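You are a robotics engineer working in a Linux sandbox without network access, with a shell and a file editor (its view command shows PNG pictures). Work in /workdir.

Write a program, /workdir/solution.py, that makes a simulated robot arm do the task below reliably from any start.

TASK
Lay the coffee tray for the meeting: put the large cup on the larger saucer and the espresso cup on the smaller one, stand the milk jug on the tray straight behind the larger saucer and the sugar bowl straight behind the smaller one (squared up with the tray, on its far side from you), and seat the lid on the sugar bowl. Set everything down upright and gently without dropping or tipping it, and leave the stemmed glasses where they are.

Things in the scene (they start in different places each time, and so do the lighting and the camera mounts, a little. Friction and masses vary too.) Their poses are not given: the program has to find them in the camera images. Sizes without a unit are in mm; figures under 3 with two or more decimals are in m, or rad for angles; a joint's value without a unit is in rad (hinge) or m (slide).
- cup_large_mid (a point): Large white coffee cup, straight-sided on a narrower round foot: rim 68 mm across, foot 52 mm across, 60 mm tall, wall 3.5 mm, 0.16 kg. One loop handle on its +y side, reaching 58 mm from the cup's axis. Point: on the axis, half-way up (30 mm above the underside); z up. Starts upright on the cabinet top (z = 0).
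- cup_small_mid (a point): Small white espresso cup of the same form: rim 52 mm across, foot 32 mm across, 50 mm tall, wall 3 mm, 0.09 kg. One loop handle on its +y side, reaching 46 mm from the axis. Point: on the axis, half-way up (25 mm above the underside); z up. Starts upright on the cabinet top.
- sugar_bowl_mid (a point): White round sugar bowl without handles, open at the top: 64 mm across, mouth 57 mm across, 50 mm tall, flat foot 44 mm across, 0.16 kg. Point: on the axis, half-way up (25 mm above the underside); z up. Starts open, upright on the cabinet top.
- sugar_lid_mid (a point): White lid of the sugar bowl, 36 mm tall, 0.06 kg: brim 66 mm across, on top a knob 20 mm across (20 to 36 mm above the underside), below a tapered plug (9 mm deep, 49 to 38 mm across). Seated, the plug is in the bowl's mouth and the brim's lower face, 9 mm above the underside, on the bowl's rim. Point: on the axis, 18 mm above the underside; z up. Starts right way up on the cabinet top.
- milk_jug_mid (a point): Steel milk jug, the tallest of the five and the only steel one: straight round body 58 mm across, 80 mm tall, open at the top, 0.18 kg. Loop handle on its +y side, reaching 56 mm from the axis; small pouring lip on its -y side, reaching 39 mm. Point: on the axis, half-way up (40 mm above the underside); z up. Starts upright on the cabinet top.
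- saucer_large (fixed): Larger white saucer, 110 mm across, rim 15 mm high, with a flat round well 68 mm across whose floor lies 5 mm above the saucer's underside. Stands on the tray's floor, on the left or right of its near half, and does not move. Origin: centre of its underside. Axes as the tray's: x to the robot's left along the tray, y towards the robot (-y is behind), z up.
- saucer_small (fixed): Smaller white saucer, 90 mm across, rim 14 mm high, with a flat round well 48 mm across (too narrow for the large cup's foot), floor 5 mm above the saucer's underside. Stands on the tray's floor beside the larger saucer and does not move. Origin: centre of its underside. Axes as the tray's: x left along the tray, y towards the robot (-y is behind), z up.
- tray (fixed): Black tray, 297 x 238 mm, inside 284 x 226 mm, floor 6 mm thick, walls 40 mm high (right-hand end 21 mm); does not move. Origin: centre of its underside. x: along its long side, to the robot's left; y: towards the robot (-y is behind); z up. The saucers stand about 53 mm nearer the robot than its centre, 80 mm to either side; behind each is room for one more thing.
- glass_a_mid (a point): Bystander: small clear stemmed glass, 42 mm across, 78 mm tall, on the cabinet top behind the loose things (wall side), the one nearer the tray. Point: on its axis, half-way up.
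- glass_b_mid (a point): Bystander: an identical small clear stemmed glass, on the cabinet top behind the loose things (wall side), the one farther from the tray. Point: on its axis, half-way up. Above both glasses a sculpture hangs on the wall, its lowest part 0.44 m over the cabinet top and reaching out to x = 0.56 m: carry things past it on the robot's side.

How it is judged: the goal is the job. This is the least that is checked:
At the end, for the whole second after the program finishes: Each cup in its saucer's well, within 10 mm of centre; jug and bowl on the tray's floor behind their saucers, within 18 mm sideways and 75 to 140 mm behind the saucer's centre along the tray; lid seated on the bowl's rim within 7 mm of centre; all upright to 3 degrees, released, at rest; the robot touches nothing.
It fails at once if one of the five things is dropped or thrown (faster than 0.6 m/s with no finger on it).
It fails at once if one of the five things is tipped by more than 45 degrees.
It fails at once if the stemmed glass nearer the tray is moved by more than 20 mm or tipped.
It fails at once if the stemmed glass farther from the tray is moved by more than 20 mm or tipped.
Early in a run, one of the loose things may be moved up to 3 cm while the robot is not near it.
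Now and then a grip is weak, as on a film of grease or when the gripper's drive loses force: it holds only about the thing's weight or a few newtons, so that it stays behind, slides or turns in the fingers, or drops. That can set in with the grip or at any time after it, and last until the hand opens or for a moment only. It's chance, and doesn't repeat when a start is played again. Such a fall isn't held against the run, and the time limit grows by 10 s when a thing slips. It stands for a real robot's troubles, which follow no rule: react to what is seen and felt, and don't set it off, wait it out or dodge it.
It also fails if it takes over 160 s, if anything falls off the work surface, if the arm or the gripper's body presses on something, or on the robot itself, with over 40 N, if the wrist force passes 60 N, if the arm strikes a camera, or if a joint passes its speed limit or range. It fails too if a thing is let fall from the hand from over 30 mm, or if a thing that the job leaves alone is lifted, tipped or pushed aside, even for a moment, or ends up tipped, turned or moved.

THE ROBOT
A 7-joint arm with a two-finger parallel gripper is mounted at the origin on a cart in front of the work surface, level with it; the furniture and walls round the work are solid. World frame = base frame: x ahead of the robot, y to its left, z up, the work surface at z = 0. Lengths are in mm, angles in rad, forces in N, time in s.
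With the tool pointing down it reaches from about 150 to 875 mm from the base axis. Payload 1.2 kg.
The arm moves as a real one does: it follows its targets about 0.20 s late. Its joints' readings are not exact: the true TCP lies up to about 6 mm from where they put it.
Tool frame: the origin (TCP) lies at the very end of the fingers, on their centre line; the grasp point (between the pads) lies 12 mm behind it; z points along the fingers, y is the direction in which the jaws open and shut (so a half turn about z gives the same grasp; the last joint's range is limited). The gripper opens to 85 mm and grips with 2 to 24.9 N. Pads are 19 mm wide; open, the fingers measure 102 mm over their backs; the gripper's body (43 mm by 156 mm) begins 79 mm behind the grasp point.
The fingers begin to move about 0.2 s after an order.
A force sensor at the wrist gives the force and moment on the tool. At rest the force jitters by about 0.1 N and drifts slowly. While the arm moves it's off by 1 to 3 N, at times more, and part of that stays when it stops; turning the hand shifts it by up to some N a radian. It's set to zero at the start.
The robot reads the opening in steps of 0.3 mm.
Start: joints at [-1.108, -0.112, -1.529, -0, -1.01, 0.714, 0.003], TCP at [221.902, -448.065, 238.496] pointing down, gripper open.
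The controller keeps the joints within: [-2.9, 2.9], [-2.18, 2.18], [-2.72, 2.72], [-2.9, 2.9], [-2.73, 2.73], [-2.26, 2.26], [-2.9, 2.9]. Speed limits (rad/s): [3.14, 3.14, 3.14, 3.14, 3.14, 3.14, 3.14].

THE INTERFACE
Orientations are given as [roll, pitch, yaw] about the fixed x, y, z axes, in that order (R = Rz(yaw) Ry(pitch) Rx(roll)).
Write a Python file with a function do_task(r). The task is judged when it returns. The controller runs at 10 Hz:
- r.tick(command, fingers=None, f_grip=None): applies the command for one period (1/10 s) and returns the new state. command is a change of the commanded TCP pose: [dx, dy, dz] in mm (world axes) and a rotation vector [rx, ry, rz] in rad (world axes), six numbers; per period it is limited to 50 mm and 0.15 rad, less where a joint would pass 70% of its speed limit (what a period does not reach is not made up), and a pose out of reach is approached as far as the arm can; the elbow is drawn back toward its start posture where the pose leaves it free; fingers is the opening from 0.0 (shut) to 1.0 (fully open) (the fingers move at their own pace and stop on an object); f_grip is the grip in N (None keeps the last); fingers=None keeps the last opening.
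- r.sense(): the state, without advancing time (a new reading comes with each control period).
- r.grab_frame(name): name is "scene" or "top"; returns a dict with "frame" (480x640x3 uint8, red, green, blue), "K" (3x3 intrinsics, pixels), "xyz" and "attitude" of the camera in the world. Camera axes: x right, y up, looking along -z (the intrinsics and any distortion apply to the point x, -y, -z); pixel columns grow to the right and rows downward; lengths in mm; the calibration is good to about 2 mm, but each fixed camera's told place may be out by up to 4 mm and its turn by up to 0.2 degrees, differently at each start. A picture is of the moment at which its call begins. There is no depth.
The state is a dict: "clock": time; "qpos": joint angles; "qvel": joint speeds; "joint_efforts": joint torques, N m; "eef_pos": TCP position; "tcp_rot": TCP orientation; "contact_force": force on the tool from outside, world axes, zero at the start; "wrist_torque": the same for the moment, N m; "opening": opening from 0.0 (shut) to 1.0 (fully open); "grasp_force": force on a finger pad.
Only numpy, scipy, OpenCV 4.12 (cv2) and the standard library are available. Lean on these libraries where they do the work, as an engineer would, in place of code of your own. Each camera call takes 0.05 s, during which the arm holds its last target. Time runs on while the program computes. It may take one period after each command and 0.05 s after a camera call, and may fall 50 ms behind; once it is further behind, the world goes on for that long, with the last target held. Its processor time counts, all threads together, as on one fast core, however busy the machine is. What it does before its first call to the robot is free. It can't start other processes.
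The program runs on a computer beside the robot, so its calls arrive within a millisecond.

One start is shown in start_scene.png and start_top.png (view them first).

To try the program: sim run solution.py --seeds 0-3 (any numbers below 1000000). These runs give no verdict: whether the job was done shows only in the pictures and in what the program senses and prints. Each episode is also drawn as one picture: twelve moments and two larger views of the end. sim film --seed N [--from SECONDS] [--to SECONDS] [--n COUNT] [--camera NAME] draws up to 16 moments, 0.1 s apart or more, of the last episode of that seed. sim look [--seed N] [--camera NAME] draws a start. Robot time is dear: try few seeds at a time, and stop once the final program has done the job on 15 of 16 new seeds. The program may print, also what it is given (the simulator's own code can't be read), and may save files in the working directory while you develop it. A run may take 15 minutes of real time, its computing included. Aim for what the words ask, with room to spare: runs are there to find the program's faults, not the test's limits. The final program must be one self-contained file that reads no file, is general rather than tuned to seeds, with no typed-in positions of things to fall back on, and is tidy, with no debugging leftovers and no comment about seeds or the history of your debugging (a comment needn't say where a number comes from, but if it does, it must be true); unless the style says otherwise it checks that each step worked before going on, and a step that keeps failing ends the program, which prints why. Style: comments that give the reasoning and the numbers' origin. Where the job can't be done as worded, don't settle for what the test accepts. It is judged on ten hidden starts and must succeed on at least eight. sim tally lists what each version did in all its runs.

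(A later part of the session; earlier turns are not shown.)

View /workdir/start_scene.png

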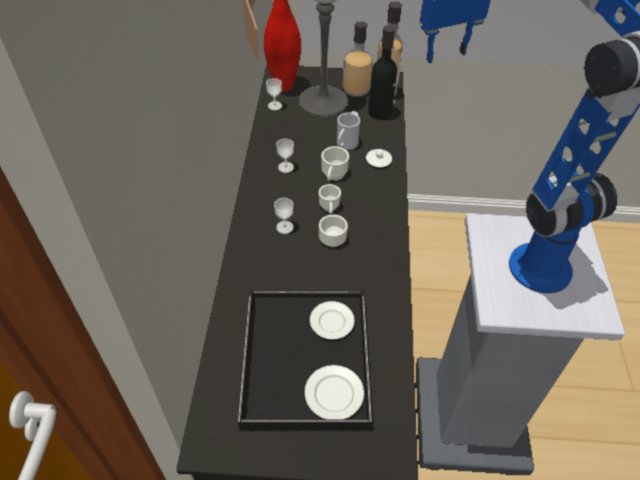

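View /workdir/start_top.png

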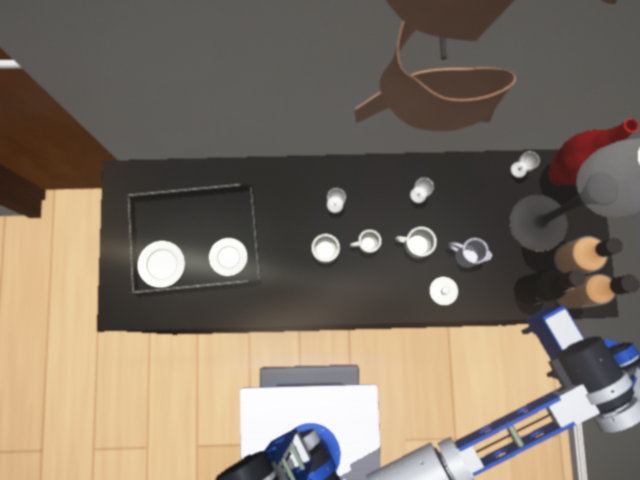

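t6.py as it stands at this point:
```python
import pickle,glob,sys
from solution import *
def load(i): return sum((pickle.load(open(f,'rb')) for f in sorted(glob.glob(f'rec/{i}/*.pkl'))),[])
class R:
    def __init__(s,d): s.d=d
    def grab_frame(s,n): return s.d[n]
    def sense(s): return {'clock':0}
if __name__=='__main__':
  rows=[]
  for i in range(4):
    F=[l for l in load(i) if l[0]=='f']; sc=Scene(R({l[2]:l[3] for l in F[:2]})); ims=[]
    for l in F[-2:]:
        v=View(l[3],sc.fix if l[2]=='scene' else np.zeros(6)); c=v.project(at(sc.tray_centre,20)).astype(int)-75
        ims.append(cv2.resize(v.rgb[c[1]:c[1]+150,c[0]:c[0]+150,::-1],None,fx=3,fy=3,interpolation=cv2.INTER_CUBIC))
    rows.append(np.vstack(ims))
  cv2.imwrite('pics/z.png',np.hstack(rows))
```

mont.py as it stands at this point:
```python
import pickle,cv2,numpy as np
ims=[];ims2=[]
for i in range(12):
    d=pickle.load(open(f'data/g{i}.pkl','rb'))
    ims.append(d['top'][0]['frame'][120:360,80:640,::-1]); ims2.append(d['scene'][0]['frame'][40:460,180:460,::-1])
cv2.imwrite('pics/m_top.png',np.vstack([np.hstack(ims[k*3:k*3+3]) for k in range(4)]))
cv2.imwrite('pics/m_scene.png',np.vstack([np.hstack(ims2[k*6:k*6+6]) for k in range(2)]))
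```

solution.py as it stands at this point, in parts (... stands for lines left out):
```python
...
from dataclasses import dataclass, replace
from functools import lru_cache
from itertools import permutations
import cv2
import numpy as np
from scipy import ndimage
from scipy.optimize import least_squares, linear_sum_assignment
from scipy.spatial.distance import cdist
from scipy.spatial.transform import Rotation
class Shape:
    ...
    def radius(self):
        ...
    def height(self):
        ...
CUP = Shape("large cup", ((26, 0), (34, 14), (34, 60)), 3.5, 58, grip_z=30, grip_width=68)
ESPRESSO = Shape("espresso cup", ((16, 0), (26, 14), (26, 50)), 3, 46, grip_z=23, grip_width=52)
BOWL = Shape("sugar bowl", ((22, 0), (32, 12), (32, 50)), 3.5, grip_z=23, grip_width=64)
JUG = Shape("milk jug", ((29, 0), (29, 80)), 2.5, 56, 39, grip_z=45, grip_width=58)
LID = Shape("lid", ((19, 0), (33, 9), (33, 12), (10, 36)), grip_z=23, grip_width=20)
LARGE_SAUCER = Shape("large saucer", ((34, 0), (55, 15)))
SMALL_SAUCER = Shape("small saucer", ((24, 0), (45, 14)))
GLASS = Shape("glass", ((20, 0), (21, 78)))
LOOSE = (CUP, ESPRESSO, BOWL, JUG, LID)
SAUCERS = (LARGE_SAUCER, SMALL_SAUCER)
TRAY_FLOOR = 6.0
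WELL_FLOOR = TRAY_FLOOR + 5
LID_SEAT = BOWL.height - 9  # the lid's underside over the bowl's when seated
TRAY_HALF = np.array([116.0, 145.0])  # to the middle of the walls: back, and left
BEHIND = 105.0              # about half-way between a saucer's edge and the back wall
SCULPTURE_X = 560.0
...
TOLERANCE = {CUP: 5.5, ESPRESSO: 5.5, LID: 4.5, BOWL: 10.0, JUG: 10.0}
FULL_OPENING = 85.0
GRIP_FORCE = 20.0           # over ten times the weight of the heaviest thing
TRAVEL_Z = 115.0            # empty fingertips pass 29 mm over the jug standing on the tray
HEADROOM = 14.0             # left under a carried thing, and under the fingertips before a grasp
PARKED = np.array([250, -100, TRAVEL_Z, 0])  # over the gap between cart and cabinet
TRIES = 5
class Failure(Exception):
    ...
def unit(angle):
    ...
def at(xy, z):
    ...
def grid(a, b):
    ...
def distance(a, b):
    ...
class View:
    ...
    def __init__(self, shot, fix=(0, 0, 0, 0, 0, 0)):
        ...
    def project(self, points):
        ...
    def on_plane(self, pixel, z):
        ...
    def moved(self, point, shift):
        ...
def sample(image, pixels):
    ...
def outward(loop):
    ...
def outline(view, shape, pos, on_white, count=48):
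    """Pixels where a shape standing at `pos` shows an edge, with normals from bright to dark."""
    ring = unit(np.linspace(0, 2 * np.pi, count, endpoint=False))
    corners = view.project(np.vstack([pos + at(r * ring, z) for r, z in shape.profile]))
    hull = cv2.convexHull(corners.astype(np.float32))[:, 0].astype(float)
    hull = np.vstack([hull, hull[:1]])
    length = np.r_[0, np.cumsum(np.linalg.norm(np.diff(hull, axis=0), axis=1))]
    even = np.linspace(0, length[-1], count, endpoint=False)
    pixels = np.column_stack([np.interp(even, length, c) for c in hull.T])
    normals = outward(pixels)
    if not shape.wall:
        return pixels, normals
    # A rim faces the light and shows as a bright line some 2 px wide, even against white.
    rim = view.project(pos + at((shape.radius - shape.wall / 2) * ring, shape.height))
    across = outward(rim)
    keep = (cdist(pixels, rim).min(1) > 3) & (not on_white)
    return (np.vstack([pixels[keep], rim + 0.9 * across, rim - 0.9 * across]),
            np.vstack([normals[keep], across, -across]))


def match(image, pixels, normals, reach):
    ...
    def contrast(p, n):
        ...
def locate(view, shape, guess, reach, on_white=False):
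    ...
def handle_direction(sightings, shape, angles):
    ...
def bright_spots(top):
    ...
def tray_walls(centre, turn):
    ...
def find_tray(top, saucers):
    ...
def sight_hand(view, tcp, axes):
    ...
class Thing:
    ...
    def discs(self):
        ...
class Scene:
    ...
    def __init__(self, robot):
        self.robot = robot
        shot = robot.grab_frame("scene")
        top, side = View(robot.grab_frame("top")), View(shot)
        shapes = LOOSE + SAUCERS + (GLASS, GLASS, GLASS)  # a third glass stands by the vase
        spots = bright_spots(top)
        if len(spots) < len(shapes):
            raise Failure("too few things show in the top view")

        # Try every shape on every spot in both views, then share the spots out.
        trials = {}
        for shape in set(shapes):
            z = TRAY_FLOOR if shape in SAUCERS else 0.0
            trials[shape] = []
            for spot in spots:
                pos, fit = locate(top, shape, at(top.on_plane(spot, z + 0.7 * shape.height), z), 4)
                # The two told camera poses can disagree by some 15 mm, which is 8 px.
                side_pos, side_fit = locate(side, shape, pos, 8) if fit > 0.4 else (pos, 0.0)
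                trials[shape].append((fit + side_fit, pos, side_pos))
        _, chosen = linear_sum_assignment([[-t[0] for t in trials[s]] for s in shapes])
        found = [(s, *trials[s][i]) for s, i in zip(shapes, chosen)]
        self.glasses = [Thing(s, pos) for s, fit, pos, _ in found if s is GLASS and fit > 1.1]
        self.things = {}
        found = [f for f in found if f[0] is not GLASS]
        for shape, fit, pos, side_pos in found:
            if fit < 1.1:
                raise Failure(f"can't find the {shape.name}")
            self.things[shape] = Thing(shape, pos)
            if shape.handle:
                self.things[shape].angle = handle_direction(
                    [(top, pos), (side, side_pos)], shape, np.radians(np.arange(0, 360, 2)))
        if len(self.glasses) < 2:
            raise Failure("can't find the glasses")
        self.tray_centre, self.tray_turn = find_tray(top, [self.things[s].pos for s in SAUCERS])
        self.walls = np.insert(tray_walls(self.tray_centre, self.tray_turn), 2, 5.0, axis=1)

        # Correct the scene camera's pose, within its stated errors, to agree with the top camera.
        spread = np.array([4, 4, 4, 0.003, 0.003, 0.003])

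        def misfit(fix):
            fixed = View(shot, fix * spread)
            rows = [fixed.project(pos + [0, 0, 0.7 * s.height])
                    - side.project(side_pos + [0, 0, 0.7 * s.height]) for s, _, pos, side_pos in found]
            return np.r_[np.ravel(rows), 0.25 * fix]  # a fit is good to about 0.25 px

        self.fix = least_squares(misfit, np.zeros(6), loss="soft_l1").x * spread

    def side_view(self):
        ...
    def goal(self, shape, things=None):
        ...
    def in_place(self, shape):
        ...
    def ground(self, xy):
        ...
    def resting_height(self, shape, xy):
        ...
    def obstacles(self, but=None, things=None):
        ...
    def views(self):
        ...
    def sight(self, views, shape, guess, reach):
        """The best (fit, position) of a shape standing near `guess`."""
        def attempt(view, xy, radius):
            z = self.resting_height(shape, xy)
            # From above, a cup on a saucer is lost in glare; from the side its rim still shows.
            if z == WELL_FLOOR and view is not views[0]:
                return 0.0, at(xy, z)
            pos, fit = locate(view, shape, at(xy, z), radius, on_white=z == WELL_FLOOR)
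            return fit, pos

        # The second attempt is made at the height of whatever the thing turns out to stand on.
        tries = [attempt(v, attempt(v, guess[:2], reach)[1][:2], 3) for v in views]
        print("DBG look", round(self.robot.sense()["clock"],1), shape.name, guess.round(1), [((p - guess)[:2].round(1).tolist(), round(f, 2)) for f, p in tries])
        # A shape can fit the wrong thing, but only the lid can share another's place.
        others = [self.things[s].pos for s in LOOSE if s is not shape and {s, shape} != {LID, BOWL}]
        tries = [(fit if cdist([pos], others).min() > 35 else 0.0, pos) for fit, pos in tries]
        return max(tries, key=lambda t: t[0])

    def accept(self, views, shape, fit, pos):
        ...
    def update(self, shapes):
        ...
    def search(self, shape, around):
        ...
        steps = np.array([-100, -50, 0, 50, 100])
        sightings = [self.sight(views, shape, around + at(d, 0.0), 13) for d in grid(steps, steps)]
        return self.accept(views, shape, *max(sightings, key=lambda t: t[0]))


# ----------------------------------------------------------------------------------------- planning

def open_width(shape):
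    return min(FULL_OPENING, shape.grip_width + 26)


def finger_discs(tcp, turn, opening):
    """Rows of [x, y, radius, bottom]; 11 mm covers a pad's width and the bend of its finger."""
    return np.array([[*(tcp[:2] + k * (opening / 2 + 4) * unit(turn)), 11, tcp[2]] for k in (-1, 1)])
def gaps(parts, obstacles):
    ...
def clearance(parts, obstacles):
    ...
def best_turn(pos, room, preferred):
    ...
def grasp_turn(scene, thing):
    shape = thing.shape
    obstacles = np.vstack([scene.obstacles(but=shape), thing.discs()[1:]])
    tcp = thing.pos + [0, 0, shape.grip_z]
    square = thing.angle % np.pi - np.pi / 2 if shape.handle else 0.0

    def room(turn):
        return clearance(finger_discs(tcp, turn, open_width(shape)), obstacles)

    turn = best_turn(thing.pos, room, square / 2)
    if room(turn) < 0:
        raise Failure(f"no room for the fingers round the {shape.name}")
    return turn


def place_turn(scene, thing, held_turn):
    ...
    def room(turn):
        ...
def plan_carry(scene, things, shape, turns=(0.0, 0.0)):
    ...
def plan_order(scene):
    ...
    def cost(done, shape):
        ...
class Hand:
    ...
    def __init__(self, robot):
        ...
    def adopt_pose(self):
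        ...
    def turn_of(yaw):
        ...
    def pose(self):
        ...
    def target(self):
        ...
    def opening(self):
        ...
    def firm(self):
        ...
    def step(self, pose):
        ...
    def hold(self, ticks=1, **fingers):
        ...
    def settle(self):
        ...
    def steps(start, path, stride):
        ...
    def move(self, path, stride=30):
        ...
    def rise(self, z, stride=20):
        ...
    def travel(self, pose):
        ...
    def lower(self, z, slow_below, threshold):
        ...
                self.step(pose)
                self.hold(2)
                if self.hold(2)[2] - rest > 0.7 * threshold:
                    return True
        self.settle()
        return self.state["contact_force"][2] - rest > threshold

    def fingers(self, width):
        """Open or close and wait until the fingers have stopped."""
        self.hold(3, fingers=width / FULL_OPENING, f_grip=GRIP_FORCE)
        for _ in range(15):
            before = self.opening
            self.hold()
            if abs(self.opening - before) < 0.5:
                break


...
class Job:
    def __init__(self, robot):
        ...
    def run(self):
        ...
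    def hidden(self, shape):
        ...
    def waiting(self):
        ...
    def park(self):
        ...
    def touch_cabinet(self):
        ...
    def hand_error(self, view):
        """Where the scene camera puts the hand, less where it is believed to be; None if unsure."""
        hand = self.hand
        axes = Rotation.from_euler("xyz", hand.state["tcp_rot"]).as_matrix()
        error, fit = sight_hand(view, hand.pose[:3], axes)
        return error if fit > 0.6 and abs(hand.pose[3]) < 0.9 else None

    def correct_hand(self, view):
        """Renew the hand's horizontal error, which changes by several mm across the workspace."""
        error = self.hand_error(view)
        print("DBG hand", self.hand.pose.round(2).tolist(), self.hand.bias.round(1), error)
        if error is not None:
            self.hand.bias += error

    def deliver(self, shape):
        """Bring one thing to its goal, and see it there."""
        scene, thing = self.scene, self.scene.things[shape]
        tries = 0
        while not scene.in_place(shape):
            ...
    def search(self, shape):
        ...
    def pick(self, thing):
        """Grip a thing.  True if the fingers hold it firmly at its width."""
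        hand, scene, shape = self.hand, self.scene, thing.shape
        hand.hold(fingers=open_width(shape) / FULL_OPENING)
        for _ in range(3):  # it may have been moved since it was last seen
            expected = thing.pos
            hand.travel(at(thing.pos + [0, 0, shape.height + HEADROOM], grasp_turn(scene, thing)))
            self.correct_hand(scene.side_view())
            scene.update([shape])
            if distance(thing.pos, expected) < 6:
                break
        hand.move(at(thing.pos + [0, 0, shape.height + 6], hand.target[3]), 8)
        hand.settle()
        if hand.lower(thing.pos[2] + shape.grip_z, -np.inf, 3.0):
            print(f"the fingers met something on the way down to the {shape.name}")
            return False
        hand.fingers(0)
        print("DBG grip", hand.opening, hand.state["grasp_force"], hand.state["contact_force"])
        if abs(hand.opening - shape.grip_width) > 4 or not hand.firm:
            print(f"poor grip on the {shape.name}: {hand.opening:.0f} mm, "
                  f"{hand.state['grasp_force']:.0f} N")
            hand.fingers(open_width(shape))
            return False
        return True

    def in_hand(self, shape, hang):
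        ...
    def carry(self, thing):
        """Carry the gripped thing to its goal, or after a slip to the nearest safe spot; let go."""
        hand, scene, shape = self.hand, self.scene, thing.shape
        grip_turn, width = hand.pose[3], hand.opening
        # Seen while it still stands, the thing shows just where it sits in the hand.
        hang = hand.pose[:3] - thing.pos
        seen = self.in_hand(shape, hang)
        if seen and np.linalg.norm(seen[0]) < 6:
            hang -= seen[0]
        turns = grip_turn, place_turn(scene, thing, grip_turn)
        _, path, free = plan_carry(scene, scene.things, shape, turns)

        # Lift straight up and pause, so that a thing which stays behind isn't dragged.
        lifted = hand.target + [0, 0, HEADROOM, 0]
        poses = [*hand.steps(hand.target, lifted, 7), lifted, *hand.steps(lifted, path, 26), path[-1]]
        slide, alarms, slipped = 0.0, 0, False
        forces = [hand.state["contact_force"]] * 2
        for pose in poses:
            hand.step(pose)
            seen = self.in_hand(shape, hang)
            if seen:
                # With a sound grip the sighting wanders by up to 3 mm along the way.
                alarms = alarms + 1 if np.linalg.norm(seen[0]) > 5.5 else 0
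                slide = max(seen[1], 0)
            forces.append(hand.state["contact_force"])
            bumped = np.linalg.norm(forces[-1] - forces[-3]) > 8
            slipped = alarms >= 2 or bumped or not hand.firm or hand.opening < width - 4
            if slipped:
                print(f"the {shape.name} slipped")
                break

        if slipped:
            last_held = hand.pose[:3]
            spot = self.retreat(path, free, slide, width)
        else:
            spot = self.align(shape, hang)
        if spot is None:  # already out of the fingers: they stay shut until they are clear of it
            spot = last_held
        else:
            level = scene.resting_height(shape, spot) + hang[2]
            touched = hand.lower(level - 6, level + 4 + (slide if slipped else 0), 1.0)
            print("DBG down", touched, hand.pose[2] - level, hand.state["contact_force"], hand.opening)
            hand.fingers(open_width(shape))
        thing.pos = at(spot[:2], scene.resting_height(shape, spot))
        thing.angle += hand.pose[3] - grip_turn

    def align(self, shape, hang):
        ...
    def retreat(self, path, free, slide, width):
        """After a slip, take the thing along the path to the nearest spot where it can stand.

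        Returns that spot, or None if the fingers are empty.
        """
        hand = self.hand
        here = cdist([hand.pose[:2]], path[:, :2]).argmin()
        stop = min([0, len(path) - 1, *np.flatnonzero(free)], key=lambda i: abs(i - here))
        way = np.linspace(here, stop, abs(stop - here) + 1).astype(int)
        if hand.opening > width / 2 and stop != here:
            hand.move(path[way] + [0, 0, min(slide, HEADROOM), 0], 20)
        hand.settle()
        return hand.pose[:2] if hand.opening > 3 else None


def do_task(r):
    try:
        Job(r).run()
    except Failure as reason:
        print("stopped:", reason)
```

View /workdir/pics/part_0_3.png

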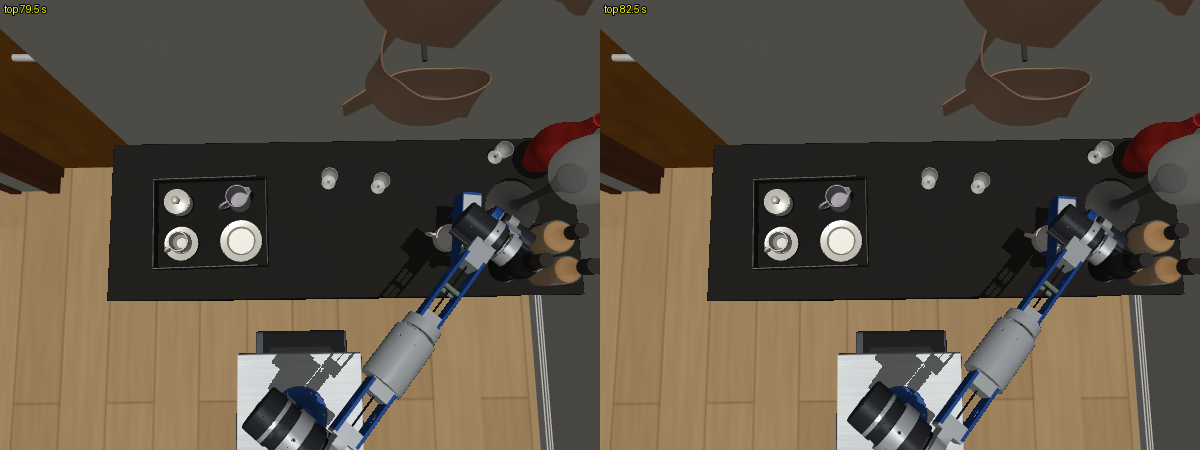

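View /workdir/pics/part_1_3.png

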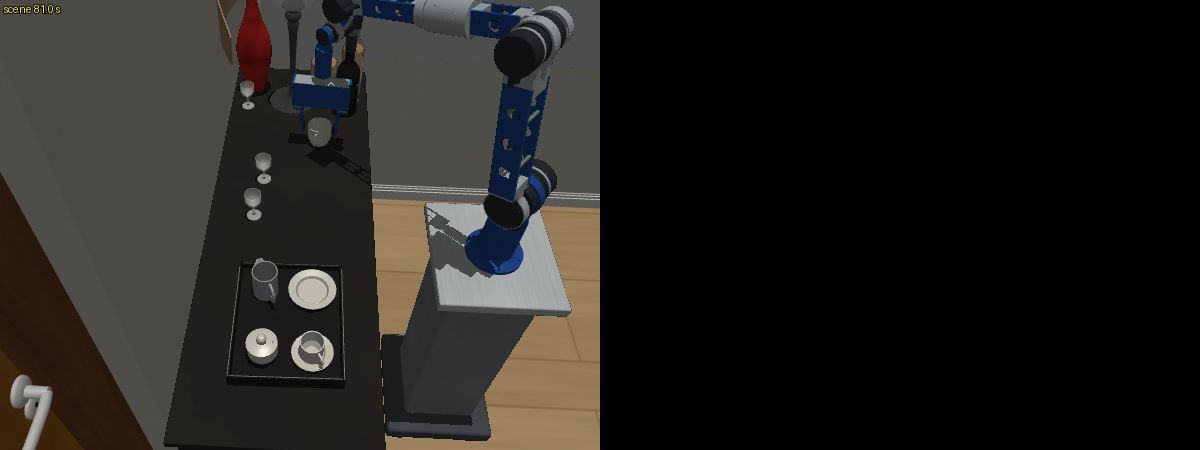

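```bash
cd /workdir; cat > t8.py <<'E'
from t6 import *
d=pickle.load(open('data/g0.pkl','rb')); t=View(d['top'][0]); s=View(d['scene'][0])
im=cv2.resize((np.clip(t.rgb[200:340,480:640,::-1]*2.0,0,255)).astype(np.uint8),None,fx=5,fy=5)
im2=cv2.resize(np.clip(s.rgb[10:150,280:440,::-1]*2.0,0,255).astype(np.uint8),None,fx=5,fy=5)
for v,i,o in((t,im,(480,200)),(s,im2,(280,10))):
  for z,r in((0,37),(150,37),(270,14)):
    for u in v.project(at(np.array([358,-535])+r*unit(np.linspace(0,6.28,40)),z)): cv2.circle(i,tuple(((u-o+.5)*5).astype(int)),1,(0,0,255),-1)
cv2.imwrite('pics/z.png',np.hstack([im,im2]))
E
python3 t8.py
cat > inj.txt <<'E'

_plain = do_task
def do_task(r):
    import os
    rng=np.random.default_rng(int.from_bytes(os.urandom(4),'little'))
    class W:
        n=0; t=None; plan=None; count=0; left=0
        def sense(s): return r.sense()
        def grab_frame(s,n): return r.grab_frame(n)
        def tick(s,c,**k):
            st=r.sense()
            if k.get('fingers')==0 and st['eef_pos'][2]<75 and s.t is None:
                s.t=0; s.plan=(rng.choice([12,20,24,28,32,36]),rng.choice([1,2,2])) if s.count<3 and rng.random()<.7 else None
            elif k.get('fingers',0)>0: s.t=None; s.left=0
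            if s.t is not None:
                s.t+=1
                if s.plan and s.t==s.plan[0]:
                    s.count+=1; s.left=s.plan[1]+1; s.w=st['opening']+.025; print('INJECT',s.plan,st['clock'],st['eef_pos'].round())
                if s.left:
                    s.left-=1; k=dict(k,fingers=s.w if s.left else 0.0)
            st=dict(r.tick(c,**k))
            if s.t is not None and s.plan and s.plan[0]<=s.t<s.plan[0]+8: st['grasp_force']=20.0
            return st
    _plain(W())
E
cat solution.py inj.txt wrap.txt > dev.py; rm -rf rec/*; sim run dev.py --seeds 5-6 > out.txt; grep -v -E "DBG (sag|look|hand|grip)" out.txt
```

View /workdir/pics/z.png

```text
seed 5: ran (106.09 s, 1.69 s of it while the program computed)
  peaks (forces smoothed over 0.04 s; joint_speed as a share of its limit): {'wrist_N': 10.19, 'joint_speed': 0.33}
  printed:
    DBG touch [360.99579816 -94.71633819] [0.         0.         2.15507832]
    order: milk jug, large cup, sugar bowl, espresso cup, lid
    INJECT (np.int64(12), np.int64(2)) 17.4 [476. -36.  48.]
    the milk jug slipped
    DBG down True 14.421276659115954 [0.34760925 0.70505817 1.66557993] 57.768258095012996
    milk jug: 389.2 mm from its goal
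    DBG err [-104.9 -374.8   -6. ]
    INJECT (np.int64(36), np.int64(2)) 30.7 [586. 341.  63.]
    DBG down True 15.075484532732276 [ 1.57022122 -0.13805947  6.459745  ] 58.310683053651616
    milk jug: 1.2 mm from its goal
    DBG err [-0.5 -1.   0. ]
    INJECT (np.int64(36), np.int64(2)) 45.75 [477. 302.  63.]
    DBG down True 23.962243085139896 [-0.74880386 -0.6939356   4.89304899] 67.53190735050815
    large cup: 2.1 mm from its goal
    DBG err [2.1 0.1 0. ]
    DBG down True -0.2030442640479606 [-1.13314028 -0.54508647  0.8903607 ] 64.54857007799575
    sugar bowl: 0.6 mm from its goal
    DBG err [0.3 0.5 0. ]
    DBG down True 0.5315569439424479 [-1.60902578 -0.60046218  4.15848008] 49.90309619475301
    espresso cup: 0.2 mm from its goal
    DBG err [-0.   0.2  0. ]
    DBG down True -0.6704594724670585 [ 0.5273124  -0.18064597  1.40715607] 18.71366107303238
    lid: 0.7 mm from its goal
    DBG err [0.2 0.7 0. ]
    the tray is laid
    END 104.5 rec 0
seed 6: ran (123.92 s, 1.68 s of it while the program computed)
  peaks (forces smoothed over 0.04 s; joint_speed as a share of its limit): {'wrist_N': 8.92, 'joint_speed': 0.34}
  printed:
    DBG touch [ 359.62833308 -104.06945848] [0.         0.         2.16452039]
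    order: large cup, milk jug, espresso cup, sugar bowl, lid
    DBG down True -0.5398081288849284 [ 1.22908315 -2.78093374  1.88192579] 68.61675726778539
    large cup: 0.9 mm from its goal
    DBG err [0.1 0.9 0. ]
    INJECT (np.int64(12), np.int64(1)) 33.375 [ 466. -151.   48.]
    the milk jug slipped
    DBG down True 13.721028107483903 [ 2.09814565 -1.71408553  2.54291721] 58.58189553297093
    milk jug: 480.5 mm from its goal
    DBG err [ -97.9 -470.4   -6. ]
    the milk jug slipped
    DBG down False -6.0797943694342536 [ 1.64985887 -1.37103735  0.4836957 ] 56.68340817773576
    milk jug: 478.6 mm from its goal
    DBG err [ -96.7 -468.7   -6. ]
    INJECT (np.int64(24), np.int64(2)) 53.325 [498.  -4.  61.]
    the milk jug slipped
    milk jug: 278.8 mm from its goal
    DBG err [ -53.3 -273.6   -6. ]
    INJECT (np.int64(32), np.int64(2)) 65.025 [565. 292.  63.]
    DBG down True 14.633547586092575 [-0.19945045  0.22522605  5.44694726] 57.768258095012996
    milk jug: 3.1 mm from its goal
    DBG err [3.1 0.1 0. ]
    DBG down True 0.4287183851089864 [-0.55626767  0.49041866 -0.11134338] 50.17430867407233
    espresso cup: 1.7 mm from its goal
    DBG err [1.4 1.  0. ]
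    DBG down True 0.0867475124142949 [-2.05165809  0.45104612  1.38166848] 64.81978255731505
    sugar bowl: 0.8 mm from its goal
    DBG err [0.8 0.  0. ]
    DBG down True -0.6715893357183518 [ 0.71508652 -0.77279382  1.61605403] 18.71366107303238
    lid: 0.9 mm from its goal
    DBG err [0.2 0.8 0. ]
    the tray is laid
    END 122.475 rec 1
seed 5 drawn, picture: /workdir/pics/film_20_5.png
seed 6 drawn, picture: /workdir/pics/film_20_6.png
2 run
```

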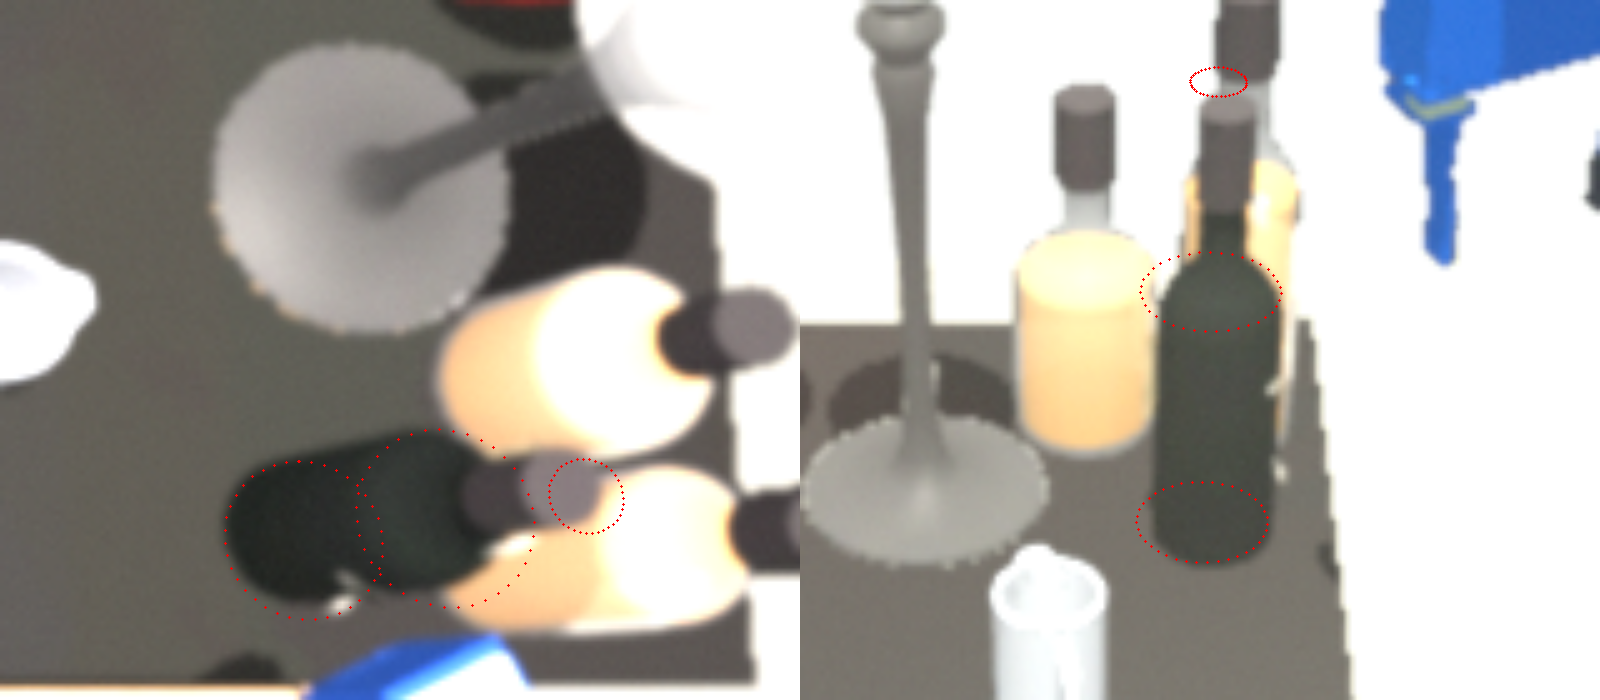

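```bash
cd /workdir; sed -n '/^seed 6: /,$p' out.txt | awk '/INJECT/{c++} c>=1' | head -90; sim tally; sim film --seed 6 --from 43 --to 58 --n 12
```

```text
    INJECT (np.int64(12), np.int64(1)) 33.375 [ 466. -151.   48.]
    DBG sag 33.5 [ 469. -156.    9.] [0. 0.] 0.0 0.76 58.3 20.0 [ 1.8 -1.4 -1.5] False
    DBG sag 33.6 [ 468. -156.   12.] [0.2 3.6] 3.7 0.75 59.7 20.0 [ 1.3 -1.5 -0.1] False
    DBG sag 33.8 [ 469. -156.   14.] [ 0.3 14.9] 15.4 0.68 58.6 20.0 [ 2.1 -1.3 -1.6] False
    DBG sag 33.9 [ 469. -156.   14.] [ 0.3 14.7] 15.3 0.69 58.6 20.0 [ 2.  -1.6 -1.2] False
    the milk jug slipped
    DBG down True 13.721028107483903 [ 2.09814565 -1.71408553  2.54291721] 58.58189553297093
    DBG look 36.9 milk jug [ 468.8 -156.     0. ] [([2.4, 0.3], 0.77), ([-40.8, -11.8], 0.22)]
    DBG look 36.9 espresso cup [ 462.4 -281.6    0. ] [([-0.1, 0.0], 0.79), ([-0.5, 0.3], 0.42)]
    DBG look 36.9 lid [ 359.6 -317.6    0. ] [([-0.8, 0.1], 0.91), ([-0.0, -0.0], 1.0)]
    DBG look 36.9 sugar bowl [ 457.8 -393.4    0. ] [([-48.4, -37.0], 0.2), ([-0.0, 0.2], 0.67)]
    milk jug: 480.5 mm from its goal
    DBG err [ -97.9 -470.4   -6. ]
    DBG hand [471.0, -155.64, 93.98, -0.25] [ 2.5 -4.8  2.2] [-0.03488975 -0.14245478  0.        ]
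    DBG look 38.6 milk jug [ 471.1 -155.6    0. ] [([-0.0, 0.0], 0.78), ([-50.6, -7.8], 0.27)]
    DBG grip 58.58189553297093 19.992604772842242 [ 1.61719478 -1.59351804  0.56170932]
    DBG sag 42.1 [ 472. -156.    0.] [-0.7  0.3] 0.3 0.77 58.6 20.0 [ 1.6 -1.6  0.6] False
    DBG sag 42.3 [ 471. -155.   -0.] [0.5 1.1] 1.1 0.76 56.7 4.2 [ 1.5 -1.8 -0. ] False
    the milk jug slipped
    DBG down False -6.0797943694342536 [ 1.64985887 -1.37103735  0.4836957 ] 56.68340817773576
    DBG look 45.4 milk jug [ 470.8 -155.3    0. ] [([1.5, 1.4], 0.77), ([-40.3, -12.3], 0.22)]
    DBG look 45.4 espresso cup [ 462.2 -281.6    0. ] [([0.0, -0.0], 0.77), ([-0.5, 0.2], 0.46)]
    DBG look 45.4 lid [ 359.6 -317.6    0. ] [([-0.4, -0.2], 0.94), ([0.0, 0.0], 1.0)]
    DBG look 45.5 sugar bowl [ 457.8 -393.2    0. ] [([-45.6, -38.4], 0.21), ([-0.0, -0.0], 0.67)]
    milk jug: 478.6 mm from its goal
    DBG err [ -96.7 -468.7   -6. ]
    DBG hand [472.12, -153.9, 93.97, -0.25] [ 2.5 -4.9  2.2] [ 0.11022518 -0.01767576  0.        ]
    DBG look 47.2 milk jug [ 472.3 -153.9    0. ] [([0.0, 0.0], 0.77), ([-50.3, -7.2], 0.27)]
    DBG grip 56.68340817773576 19.977001222141553 [ 1.90262027 -1.38108224  0.53644588]
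    DBG sag 50.7 [ 473. -154.    0.] [-0.8  0.1] 0.1 0.75 56.7 20.0 [ 1.9 -1.4  0.5] False
    DBG sag 50.9 [ 473. -154.    0.] [-0. -0.] -0.0 0.75 56.7 20.0 [ 1.9 -1.5  0.7] False
    DBG sag 51.0 [ 473. -154.    0.] [ 0. -0.] -0.0 0.75 56.7 20.0 [ 1.9 -1.5  0.7] False
    DBG sag 51.2 [ 473. -154.    0.] [ 0. -0.] -0.0 0.75 56.7 20.0 [ 2.2 -1.5  0.5] False
    DBG sag 51.3 [ 470. -153.    0.] [ 0.2 -0.1] -0.1 0.8 56.7 20.0 [ 1.8 -1.7 -1.9] False
    DBG sag 51.5 [ 470. -153.    4.] [ 0.3 -0.1] -0.1 0.75 56.7 20.0 [ 2.  -1.3 -1.7] False
    DBG sag 51.6 [ 472. -154.    9.] [-0.   0.3] 0.4 0.78 56.7 20.0 [ 2.  -1.6 -1.6] False
    DBG sag 51.8 [ 471. -154.   12.] [0.3 0.3] 0.3 0.79 56.7 20.0 [ 1.9 -1.4 -1.3] False
    DBG sag 51.9 [ 472. -154.   13.] [0.1 0.1] 0.1 0.78 56.7 20.0 [ 2.  -1.5 -1.5] False
    DBG sag 52.1 [ 472. -154.   14.] [0.2 0.1] 0.1 0.73 56.7 20.0 [ 2.  -1.4 -1.6] False
    DBG sag 52.2 [ 472. -152.   14.] [0.2 0.1] 0.1 0.78 56.7 20.0 [ 1.8 -2.  -1.7] False
    DBG sag 52.4 [ 475. -146.   15.] [0.3 0.2] 0.2 0.77 56.7 20.0 [ 1.7 -2.  -1.7] False
    DBG sag 52.5 [ 478. -132.   16.] [0.3 0.1] 0.1 0.8 56.7 20.0 [ 1.7 -2.2 -1.9] False
    DBG sag 52.7 [ 482. -113.   16.] [ 1.2 -0.4] -0.5 0.78 56.7 20.0 [ 1.3 -2.1 -1.1] False
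    DBG sag 52.8 [487. -90.  16.] [1.4 0.6] 0.6 0.76 56.7 20.0 [ 2.  -1.3 -0.5] False
    DBG sag 53.0 [490. -65.  16.] [1.3 0.7] 0.7 0.78 56.7 20.0 [ 2.5 -1.5 -1.5] False
    DBG sag 53.1 [493. -41.  15.] [1.  0.9] 1.0 0.78 56.7 20.0 [ 2.1 -1.4 -1.7] False
    DBG sag 53.3 [499. -17.  17.] [0.9 1. ] 1.2 0.76 56.7 20.0 [ 1.9 -1.5 -1.4] False
    INJECT (np.int64(24), np.int64(2)) 53.325 [498.  -4.  61.]
    DBG sag 53.4 [504.   8.  25.] [0.7 0.9] 1.1 0.78 56.7 20.0 [ 2.  -1.9 -1.5] False
    DBG sag 53.6 [509.  30.  32.] [-0.2 10.6] 13.2 0.69 58.0 20.0 [ 1.7 -1.9  0.9] False
    DBG sag 53.7 [515.  53.  36.] [-2.7 18.6] 23.8 0.56 58.9 20.0 [ 2.  -1.3  0.6] False
    the milk jug slipped
    DBG look 55.8 milk jug [515.5  51.5   0. ] [([0.2, -10.3], 0.81), ([11.1, -15.6], 0.23)]
    DBG look 55.8 espresso cup [ 462.3 -281.6    0. ] [([0.0, 0.1], 0.79), ([-0.2, -0.1], 0.68)]
    DBG look 55.8 lid [ 359.6 -317.6    0. ] [([-0.2, -0.4], 0.94), ([-0.0, -0.0], 1.0)]
    DBG look 55.8 sugar bowl [ 457.8 -393.2    0. ] [([0.0, -0.2], 0.87), ([0.0, -0.0], 0.67)]
    milk jug: 278.8 mm from its goal
    DBG err [ -53.3 -273.6   -6. ]
    DBG hand [515.58, 41.13, 93.99, -0.05] [ 2.6 -4.9  2.2] [-0.14600246  1.14512594  0.        ]
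    DBG look 57.7 milk jug [515.7  41.2   0. ] [([-0.2, 0.3], 0.84), ([40.9, -17.4], 0.36)]
    DBG grip 57.49704561569369 19.994792083035193 [ 1.15271903 -1.02982046  0.95750741]
    DBG sag 61.2 [515.  42.   0.] [ 1.1 -0.2] -0.3 0.83 57.5 20.0 [ 1.2 -1.   1. ] False
    DBG sag 61.4 [516.  41.   0.] [0.1 0. ] 0.0 0.83 57.5 20.0 [ 1.1 -1.1  0.8] False
    DBG sag 61.5 [516.  41.   0.] [0.1 0. ] 0.0 0.83 57.5 20.0 [ 1.1 -1.   0.9] False
    DBG sag 61.7 [516.  41.   0.] [-0.  0.] 0.0 0.83 57.5 20.0 [ 1.6 -0.9  0.2] False
    DBG sag 61.8 [515.  41.   0.] [-0.   0.2] 0.3 0.83 57.5 20.0 [ 1.7 -0.9 -1.6] False
    DBG sag 62.0 [514.  41.   4.] [0.2 0.3] 0.3 0.82 57.5 20.0 [ 1.5 -0.7 -1.7] False
    DBG sag 62.1 [517.  42.   9.] [-0.1 -0.1] -0.1 0.82 57.5 20.0 [ 1.9 -1.2 -1.6] False
    DBG sag 62.3 [515.  41.  12.] [-0.1  0.1] 0.1 0.82 57.5 20.0 [ 1.4 -0.8 -1.8] False
    DBG sag 62.4 [516.  41.  13.] [-0.1  0.1] 0.2 0.83 57.5 20.0 [ 1.5 -0.9 -1.6] False
    DBG sag 62.6 [516.  41.  14.] [-0.1  0.1] 0.1 0.83 57.5 20.0 [ 1.5 -0.9 -1.8] False
    DBG sag 62.7 [516.  41.  16.] [-0.1  0.2] 0.3 0.82 57.5 20.0 [ 1.9 -0.8 -2.1] False
    DBG sag 62.9 [517.  41.  23.] [-0.1  0.1] 0.1 0.84 57.5 20.0 [ 1.2 -0.8 -1.5] False
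    DBG sag 63.0 [520.  42.  31.] [-0.4 -0.1] -0.0 0.83 57.5 20.0 [ 1.5 -0.6 -1.9] False
    DBG sag 63.2 [526.  51.  36.] [-0.7  0. ] 0.1 0.83 57.5 20.0 [ 1.5  0.  -1.5] False
    DBG sag 63.3 [532.  67.  36.] [-0.5  0.3] 0.4 0.82 57.5 20.0 [ 1.1 -0.6 -1.8] False
    DBG sag 63.5 [540.  83.  35.] [-0.5  0.2] 0.3 0.84 57.5 20.0 [ 1.2 -0.4 -2.3] False
    DBG sag 63.6 [546. 101.  35.] [-0.4 -0.1] -0.1 0.85 57.5 20.0 [ 1.1  0.4 -1.3] False
    DBG sag 63.8 [552. 120.  35.] [-0.1  0.2] 0.3 0.85 57.5 20.0 [ 0.5  0.1 -1.7] False
    DBG sag 63.9 [556. 138.  35.] [0.1 0.8] 1.1 0.85 57.5 20.0 [ 0.5 -0.1 -0.8] False
    DBG sag 64.1 [560. 156.  28.] [0.5 1.2] 1.6 0.77 57.5 20.0 [ 1.3 -0.  -1.4] False
    DBG sag 64.2 [562. 175.  22.] [0.3 1. ] 1.5 0.71 57.5 20.0 [ 0.2 -0.5 -1.5] False
    DBG sag 64.4 [566. 196.  20.] [0.4 0.9] 1.3 0.65 57.5 20.0 [-0.5  1.  -2.2] False
    DBG sag 64.5 [568. 218.  20.] [0.1 0.7] 1.1 0.58 57.5 20.0 [-0.4  0.8 -1.8] False
    DBG sag 64.7 [568. 239.  20.] [0.4 0.8] 1.1 0.53 57.5 20.0 [-0.9  0.7 -2.2] False
    DBG sag 64.8 [571. 261.  20.] [0.3 0.2] 0.2 0.51 57.5 20.0 [-0.5  0.3 -1.6] False
    DBG sag 65.0 [571. 282.  20.] [0.1 0.2] 0.4 0.48 57.5 20.0 [-0.3  0.7 -2.3] False
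    INJECT (np.int64(32), np.int64(2)) 65.025 [565. 292.  63.]
    DBG sag 65.1 [571. 298.  20.] [-0.1  0. ] 0.1 0.44 57.5 20.0 [-1.1  0.1 -1.4] False
    DBG sag 65.3 [572. 309.  20.] [-0.7  2.2] 4.3 0.46 58.9 20.0 [-1.3  0.7 -0.6] False
version 1, grab.py: 12 runs, on seeds 0-11; peak wrist force 0 N, highest fall 0 mm, largest shift of a thing to be left alone 0 mm
version 2, ex1.py: 1 runs, on seeds 0; peak wrist force 9 N, highest fall 0 mm, largest shift of a thing to be left alone 0 mm
version 3, dev.py: 1 runs, on seeds 0; peak wrist force 5 N, highest fall 0 mm, largest shift of a thing to be left alone 0 mm
version 4, dev.py: 4 runs, on seeds 1-4; peak wrist force 5 N, highest fall 0 mm, largest shift of a thing to be left alone 0 mm
version 5, dev.py: 2 runs, on seeds 5-6; peak wrist force 10 N, highest fall 14 mm, largest shift of a thing to be left alone 0 mm
The program as it stands hasn't run.
picture: /workdir/pics/part_2_6.png
```

View /workdir/pics/part_2_6.png

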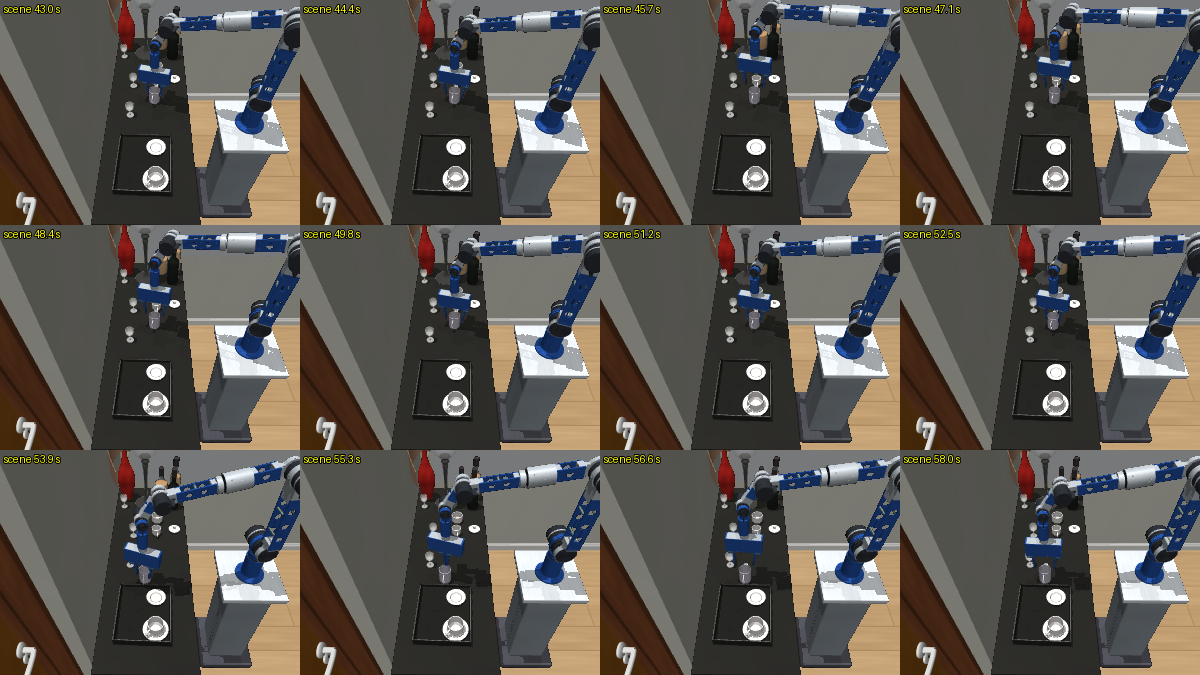

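```bash
cd /workdir; python3 - <<'E'
s=open('solution.py').read()
def rep(a,b):
    global s
    assert s.count(a)==1,(s.count(a),a)
    s=s.replace(a,b)
a=s.index('        hand = self.hand\n        here = cdist'); b=s.index('def do_task')
s=s[:a]+'''        hand = self.hand
        # Stop first: a hand that has lost the thing must not go back and run into it.
        hand.settle()
        here = cdist([hand.pose[:2]], path[:, :2]).argmin()
        stop = min([0, len(path) - 1, *np.flatnonzero(free)], key=lambda i: abs(i - here))
        if stop != here:
            way = path[np.linspace(here, stop, abs(stop - here) + 1).astype(int)]
            for pose in hand.steps(hand.target, way + [0, 0, min(slide, HEADROOM), 0], 15):
                if hand.opening < width - 4:
                    break
                hand.step(pose)
            hand.settle()
        hand.fingers(0)
        return hand.pose[:2] if hand.opening > 2 else None


'''+s[b:]
rep('''        hand.fingers(0)
        return hand.pose[:2]''','''        hand.await_fingers()
        return hand.pose[:2]''')
rep('''    def fingers(self, width):
        """Open or close and wait until the fingers have stopped."""
        self.hold(3, fingers=width / FULL_OPENING, f_grip=GRIP_FORCE)
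        for''','''    def grip(self):
        self.hold(3, fingers=0.0, f_grip=GRIP_FORCE)
        self.await_fingers()

    def release(self):
        """Open only as far as needed, so that the fingers' backs push nothing."""
        self.hold(3, fingers=open_width(self.opening) / FULL_OPENING)
        self.await_fingers()

    def await_fingers(self):
        for''')
rep('''def open_width(shape):
    return min(FULL_OPENING, shape.grip_width + 26)''','''def open_width(width):
    """An opening that leaves 13 mm either side of a thing, if the gripper can."""
    return min(FULL_OPENING, width + 26)''')
s=s.replace('hand.fingers(open_width(shape))','hand.release()').replace('hand.fingers(0)','hand.grip()').replace('open_width(shape)','open_width(shape.grip_width)')
rep('if room(turn) < 0:','if room(turn) < -4:  # the discs are about that much fatter than the fingertips')
rep('''        shapes = LOOSE + SAUCERS + (GLASS, GLASS, GLASS)  # a third glass stands by the vase
''','''        shapes = LOOSE + SAUCERS
''')
rep('for shape in set(shapes):','for shape in (*shapes, GLASS):')
rep('''        self.glasses = [Thing(s, pos) for s, fit, pos, _ in found if s is GLASS and fit > 1.1]
        self.things = {}
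        found = [f for f in found if f[0] is not GLASS]
''','''        # Summed over both views, true fits score above 1.3 and the rest of the room below 1.1.
        self.glasses = [Thing(GLASS, pos) for i, (fit, pos, _) in enumerate(trials[GLASS])
                        if fit > 1.2 and i not in chosen]
        self.things = {}
''')
rep('''            return fit, pos

''','''            # The open bowl has the lid's outline, but shows the inner edge of its rim as well.
            if shape is LID and z > WELL_FLOOR:
                if locate(views[0], BOWL, self.things[BOWL].pos, 1, on_white=True)[1] > 0.68:
                    return 0.0, pos
            return fit, pos

''')
rep('''        tries = [(fit if cdist''','''        others += [glass.pos for glass in self.glasses]
        tries = [(fit if cdist''')
s=s.replace('on_white','rim_only')
rep('''    """Pixels where a shape standing at `pos` shows an edge, with normals from bright to dark."""''','''    """Pixels where a shape standing at `pos` shows an edge, with normals from bright to dark.

    `rim_only` leaves out a vessel's sides, which are the brighter only against a dark ground.
    """''')
open('solution.py','w').write(s)
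E
cat > t9.py <<'E'
from t6 import *
import solution,io,contextlib
for i in range(2):
    F=[l for l in load(i) if l[0]=='f']; sc=Scene(R({l[2]:l[3] for l in F[:2]}))
    for a,b in zip(F[2:],F[3:]):
        if a[2]=='scene' and b[2]=='top' and a[1]['clock']>50:
            v=View(a[3],sc.fix); g=sc.goal(BOWL)
            print(i,round(a[1]['clock']),a[1]['eef_pos'].round(),'bowl rim %.2f'%locate(v,BOWL,g,1,True)[1],'lid %.2f %.2f'%(locate(v,LID,g+[0,0,41],3)[1],locate(View(b[3]),LID,g+[0,0,41],3)[1]))
    # search test on the start frames
    for s in LOOSE:
        t=sc.things[s].pos.copy()
        with contextlib.redirect_stdout(io.StringIO()): ok=sc.search(s,t+[40,90,0])
        print(s.name,ok,round(distance(t,sc.things[s].pos),1))
old=solution.linear_sum_assignment
for i in range(12):
    d=pickle.load(open(f'data/g{i}.pkl','rb')); keep={}
    def spy(M): keep['M']=-np.array(M); keep['c']=old(M)[1]; return old(M)
    solution.linear_sum_assignment=spy
    sc=Scene(R({k:d[k][0] for k in('top','scene')})); M=keep['M'];c=keep['c']
    rest=np.delete(M,c,1).max()
    marg=[]
    for k in range(7):
        N=M.copy(); N[k,c[k]]=-9; r_,c_=old(-N); marg.append(M[range(7),c].sum()-N[r_,c_].sum())
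    print(i,M[range(7),c].min().round(2),rest.round(2),'margin',round(min(marg),2),[g.pos[:2].round().tolist() for g in sc.glasses])
E
python3 t9.py
```

```text
0 54 [ 478. -278.   62.] bowl rim 0.16 lid 0.20 0.00
0 67 [571. 183. 102.] bowl rim 0.76 lid 0.90 0.25
0 71 [ 459. -385.   62.] bowl rim 0.83 lid 0.96 1.00
0 85 [466. 187. 103.] bowl rim 0.83 lid 0.96 0.50
0 89 [ 360. -331.   48.] bowl rim 0.83 lid 0.96 1.00
0 102 [571. 183. 104.] bowl rim 0.52 lid 0.95 0.51
0 104 [249. -97. 113.] bowl rim 0.48 lid 0.95 0.96
large cup True 0.3
espresso cup True 0.2
sugar bowl True 0.1
milk jug True 0.2
lid True 0.0
1 56 [504.  24. 106.] bowl rim 0.07 lid 0.18 0.17
1 58 [513.  46.  92.] bowl rim 0.07 lid 0.16 0.21
1 69 [564. 318. 103.] bowl rim 0.16 lid 0.21 0.17
1 73 [ 458. -279.   62.] bowl rim 0.07 lid 0.18 0.17
1 86 [459. 160. 103.] bowl rim 0.07 lid 0.18 0.44
1 90 [ 455. -390.   62.] bowl rim 0.07 lid 0.18 0.18
1 103 [564. 155. 102.] bowl rim 0.71 lid 0.77 0.32
1 107 [ 356. -314.   48.] bowl rim 0.84 lid 0.96 0.99
1 120 [564. 155. 104.] bowl rim 0.60 lid 0.95 0.59
1 122 [247. -96. 113.] bowl rim 0.50 lid 0.96 0.99
large cup True 0.3
espresso cup True 0.3
sugar bowl True 0.1
milk jug True 0.4
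lid True 0.0
0 1.47 0.98 margin 0.74 [[662.0, -537.0], [661.0, -535.0], [611.0, -265.0], [597.0, -85.0]]
1 1.52 1.0 margin 0.67 [[657.0, -530.0], [595.0, -50.0], [589.0, -290.0]]
2 1.46 0.91 margin 0.67 [[664.0, -535.0], [664.0, -535.0], [610.0, -256.0], [603.0, -79.0]]
3 1.4 1.01 margin 0.71 [[662.0, -540.0], [661.0, -539.0], [599.0, -88.0], [584.0, -221.0]]
4 1.44 0.83 margin 0.79 [[654.0, -535.0], [653.0, -533.0], [604.0, -75.0], [578.0, -231.0]]
5 1.41 1.04 margin 0.83 [[658.0, -535.0], [582.0, -84.0], [579.0, -231.0]]
6 1.45 0.95 margin 0.72 [[664.0, -539.0], [597.0, -53.0], [591.0, -271.0]]
7 1.51 0.97 margin 0.92 [[664.0, -536.0], [607.0, -285.0], [602.0, -90.0]]
8 1.46 1.03 margin 0.67 [[659.0, -537.0], [588.0, -78.0], [577.0, -206.0]]
9 1.53 0.97 margin 0.85 [[660.0, -534.0], [589.0, -234.0], [585.0, -91.0]]
10 1.48 0.83 margin 0.78 [[665.0, -535.0], [589.0, -96.0], [586.0, -277.0]]
11 1.4 0.9 margin 0.85 [[655.0, -536.0], [602.0, -280.0], [586.0, -94.0]]
```

```bash
cd /workdir; python3 - <<'E'
s=open('solution.py').read()
a="if s is not shape and {s, shape} != {LID, BOWL}]"
assert a in s
s=s.replace(a,"if s is not shape and (shape, s) != (LID, BOWL)]")
s=s.replace("# A shape can fit the wrong thing, but only the lid can share another's place.","# A shape can fit the wrong thing, so rule out places that are taken (bar lid on bowl).")
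open('solution.py','w').write(s)
s=open('inj.txt').read()
s=s.replace("s.t=0; s.plan=(rng.choice([12,20,24,28,32,36]),rng.choice([1,2,2])) if s.count<3 and rng.random()<.7 else None","s.t=0; s.n+=1; s.plan=(rng.choice([22,26,29,32,35]),rng.choice([2,4])) if s.n in (2,4,6) else None")
open('inj.txt','w').write(s)
E
cat solution.py inj.txt wrap.txt > dev.py; rm -rf rec/*; sim run dev.py --seeds 7-9 > out.txt; grep -v -E "DBG (sag|look|hand|grip|err)" out.txt
```

```text
seed 7: ran (135.09 s, 2.34 s of it while the program computed)
  peaks (forces smoothed over 0.04 s; joint_speed as a share of its limit): {'wrist_N': 4.79, 'joint_speed': 0.52}
  printed:
    DBG touch [362.29803272  33.78895731] [0.         0.         2.07595655]
    order: sugar bowl, large cup, espresso cup, lid, milk jug
    DBG down True -1.0964716426603474 [-1.04095823 -0.18296235  1.17534188] 63.192507681399206
    sugar bowl: 1.3 mm from its goal
    the large cup slipped
    INJECT (np.int64(26), np.int64(4)) 35.6083 [ 481. -155.   41.]
    DBG down True 13.663960186704067 [-0.10113116 -0.52251451  0.01246494] 68.34554478846609
    large cup: 355.1 mm from its goal
    DBG down True 0.23890563719987767 [-0.79514679 -2.46796968  1.20879774] 66.1758449539116
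    large cup: 2.0 mm from its goal
    INJECT (np.int64(22), np.int64(4)) 61.6083 [ 479. -173.   35.]
    the espresso cup slipped
    espresso cup: 481.8 mm from its goal
    DBG down True -0.46586941349747946 [-0.89107803 -0.1308955   1.61788611] 50.98794611203025
    espresso cup: 2.1 mm from its goal
    INJECT (np.int64(26), np.int64(4)) 92.8167 [ 473. -133.   37.]
    the lid slipped
    lid: 439.0 mm from its goal
    DBG down True -0.977995034936356 [-0.2408137  -1.50651846  1.22306463] 18.71366107303238
    lid: 0.7 mm from its goal
    DBG down True 0.0727052223915905 [-0.81080267 -0.32836557  1.75659054] 56.954620657055074
    milk jug: 0.5 mm from its goal
    the tray is laid
    END 133.6167 rec 1
seed 8: ran (135.45 s, 2.15 s of it while the program computed)
  peaks (forces smoothed over 0.04 s; joint_speed as a share of its limit): {'wrist_N': 8.11, 'joint_speed': 0.36}
  printed:
    DBG touch [ 355.49173887 -110.46748762] [0.         0.         2.15039547]
    order: espresso cup, large cup, sugar bowl, milk jug, lid
    DBG down True -0.2148218532232491 [-2.80091474  4.73318161  3.57015684] 51.53037107066887
    espresso cup: 2.2 mm from its goal
    INJECT (np.int64(22), np.int64(4)) 34.5917 [487. -29.  42.]
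    the large cup slipped
    large cup: 326.4 mm from its goal
    DBG down True -0.5269958199348892 [-2.30980403  3.30499055  1.80234829] 66.98948239186953
    large cup: 0.7 mm from its goal
    INJECT (np.int64(35), np.int64(4)) 66.775 [532. 105.  54.]
    DBG down True 19.9381806496848 [4.32536209 4.55659692 5.08338503] 2.9833372725124083
    sugar bowl: 44.0 mm from its goal
    DBG down True 1.903971592103975 [-2.24310616  4.5238204   1.60853749] 64.27735759867643
    sugar bowl: 0.5 mm from its goal
    INJECT (np.int64(32), np.int64(2)) 97.075 [500. -35.  57.]
    the milk jug slipped
    milk jug: 331.3 mm from its goal
    DBG down True -0.7458872910804999 [-2.63486303  2.8262577   1.32785737] 58.85310801229024
    milk jug: 1.9 mm from its goal
    DBG down True -0.7021053880428241 [-2.21734043  0.98314312  3.09491116] 18.71366107303238
    lid: 0.9 mm from its goal
    the tray is laid
    END 133.975 rec 2
seed 9: ran (71.98 s, 2.73 s of it while the program computed)
  peaks (forces smoothed over 0.04 s; joint_speed as a share of its limit): {'wrist_N': 6.56, 'joint_speed': 0.33}
  printed:
    DBG touch [ 363.47688801 -119.6711816 ] [0.         0.         2.20713575]
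    order: espresso cup, large cup, sugar bowl, milk jug, lid
    DBG down True -0.27976635820063933 [-2.92729332 -2.24320032  3.27510935] 50.71673363271095
    espresso cup: 1.4 mm from its goal
    INJECT (np.int64(22), np.int64(4)) 33.525 [445. -48.  47.]
    the large cup slipped
    large cup: 331.6 mm from its goal
    DBG down True -0.7098418436547362 [-0.65502784  0.17733146  1.29833726] 68.07433230914677
    large cup: 2.1 mm from its goal
    INJECT (np.int64(32), np.int64(4)) 64.8833 [529.  52.  54.]
    the sugar bowl slipped
    stopped: can't see the sugar bowl standing upright
    END 70.6 rec 0
seed 7 drawn, picture: /workdir/pics/film_23_7.png
seed 8 drawn, picture: /workdir/pics/film_23_8.png
seed 9 drawn, picture: /workdir/pics/film_23_9.png
3 run
```

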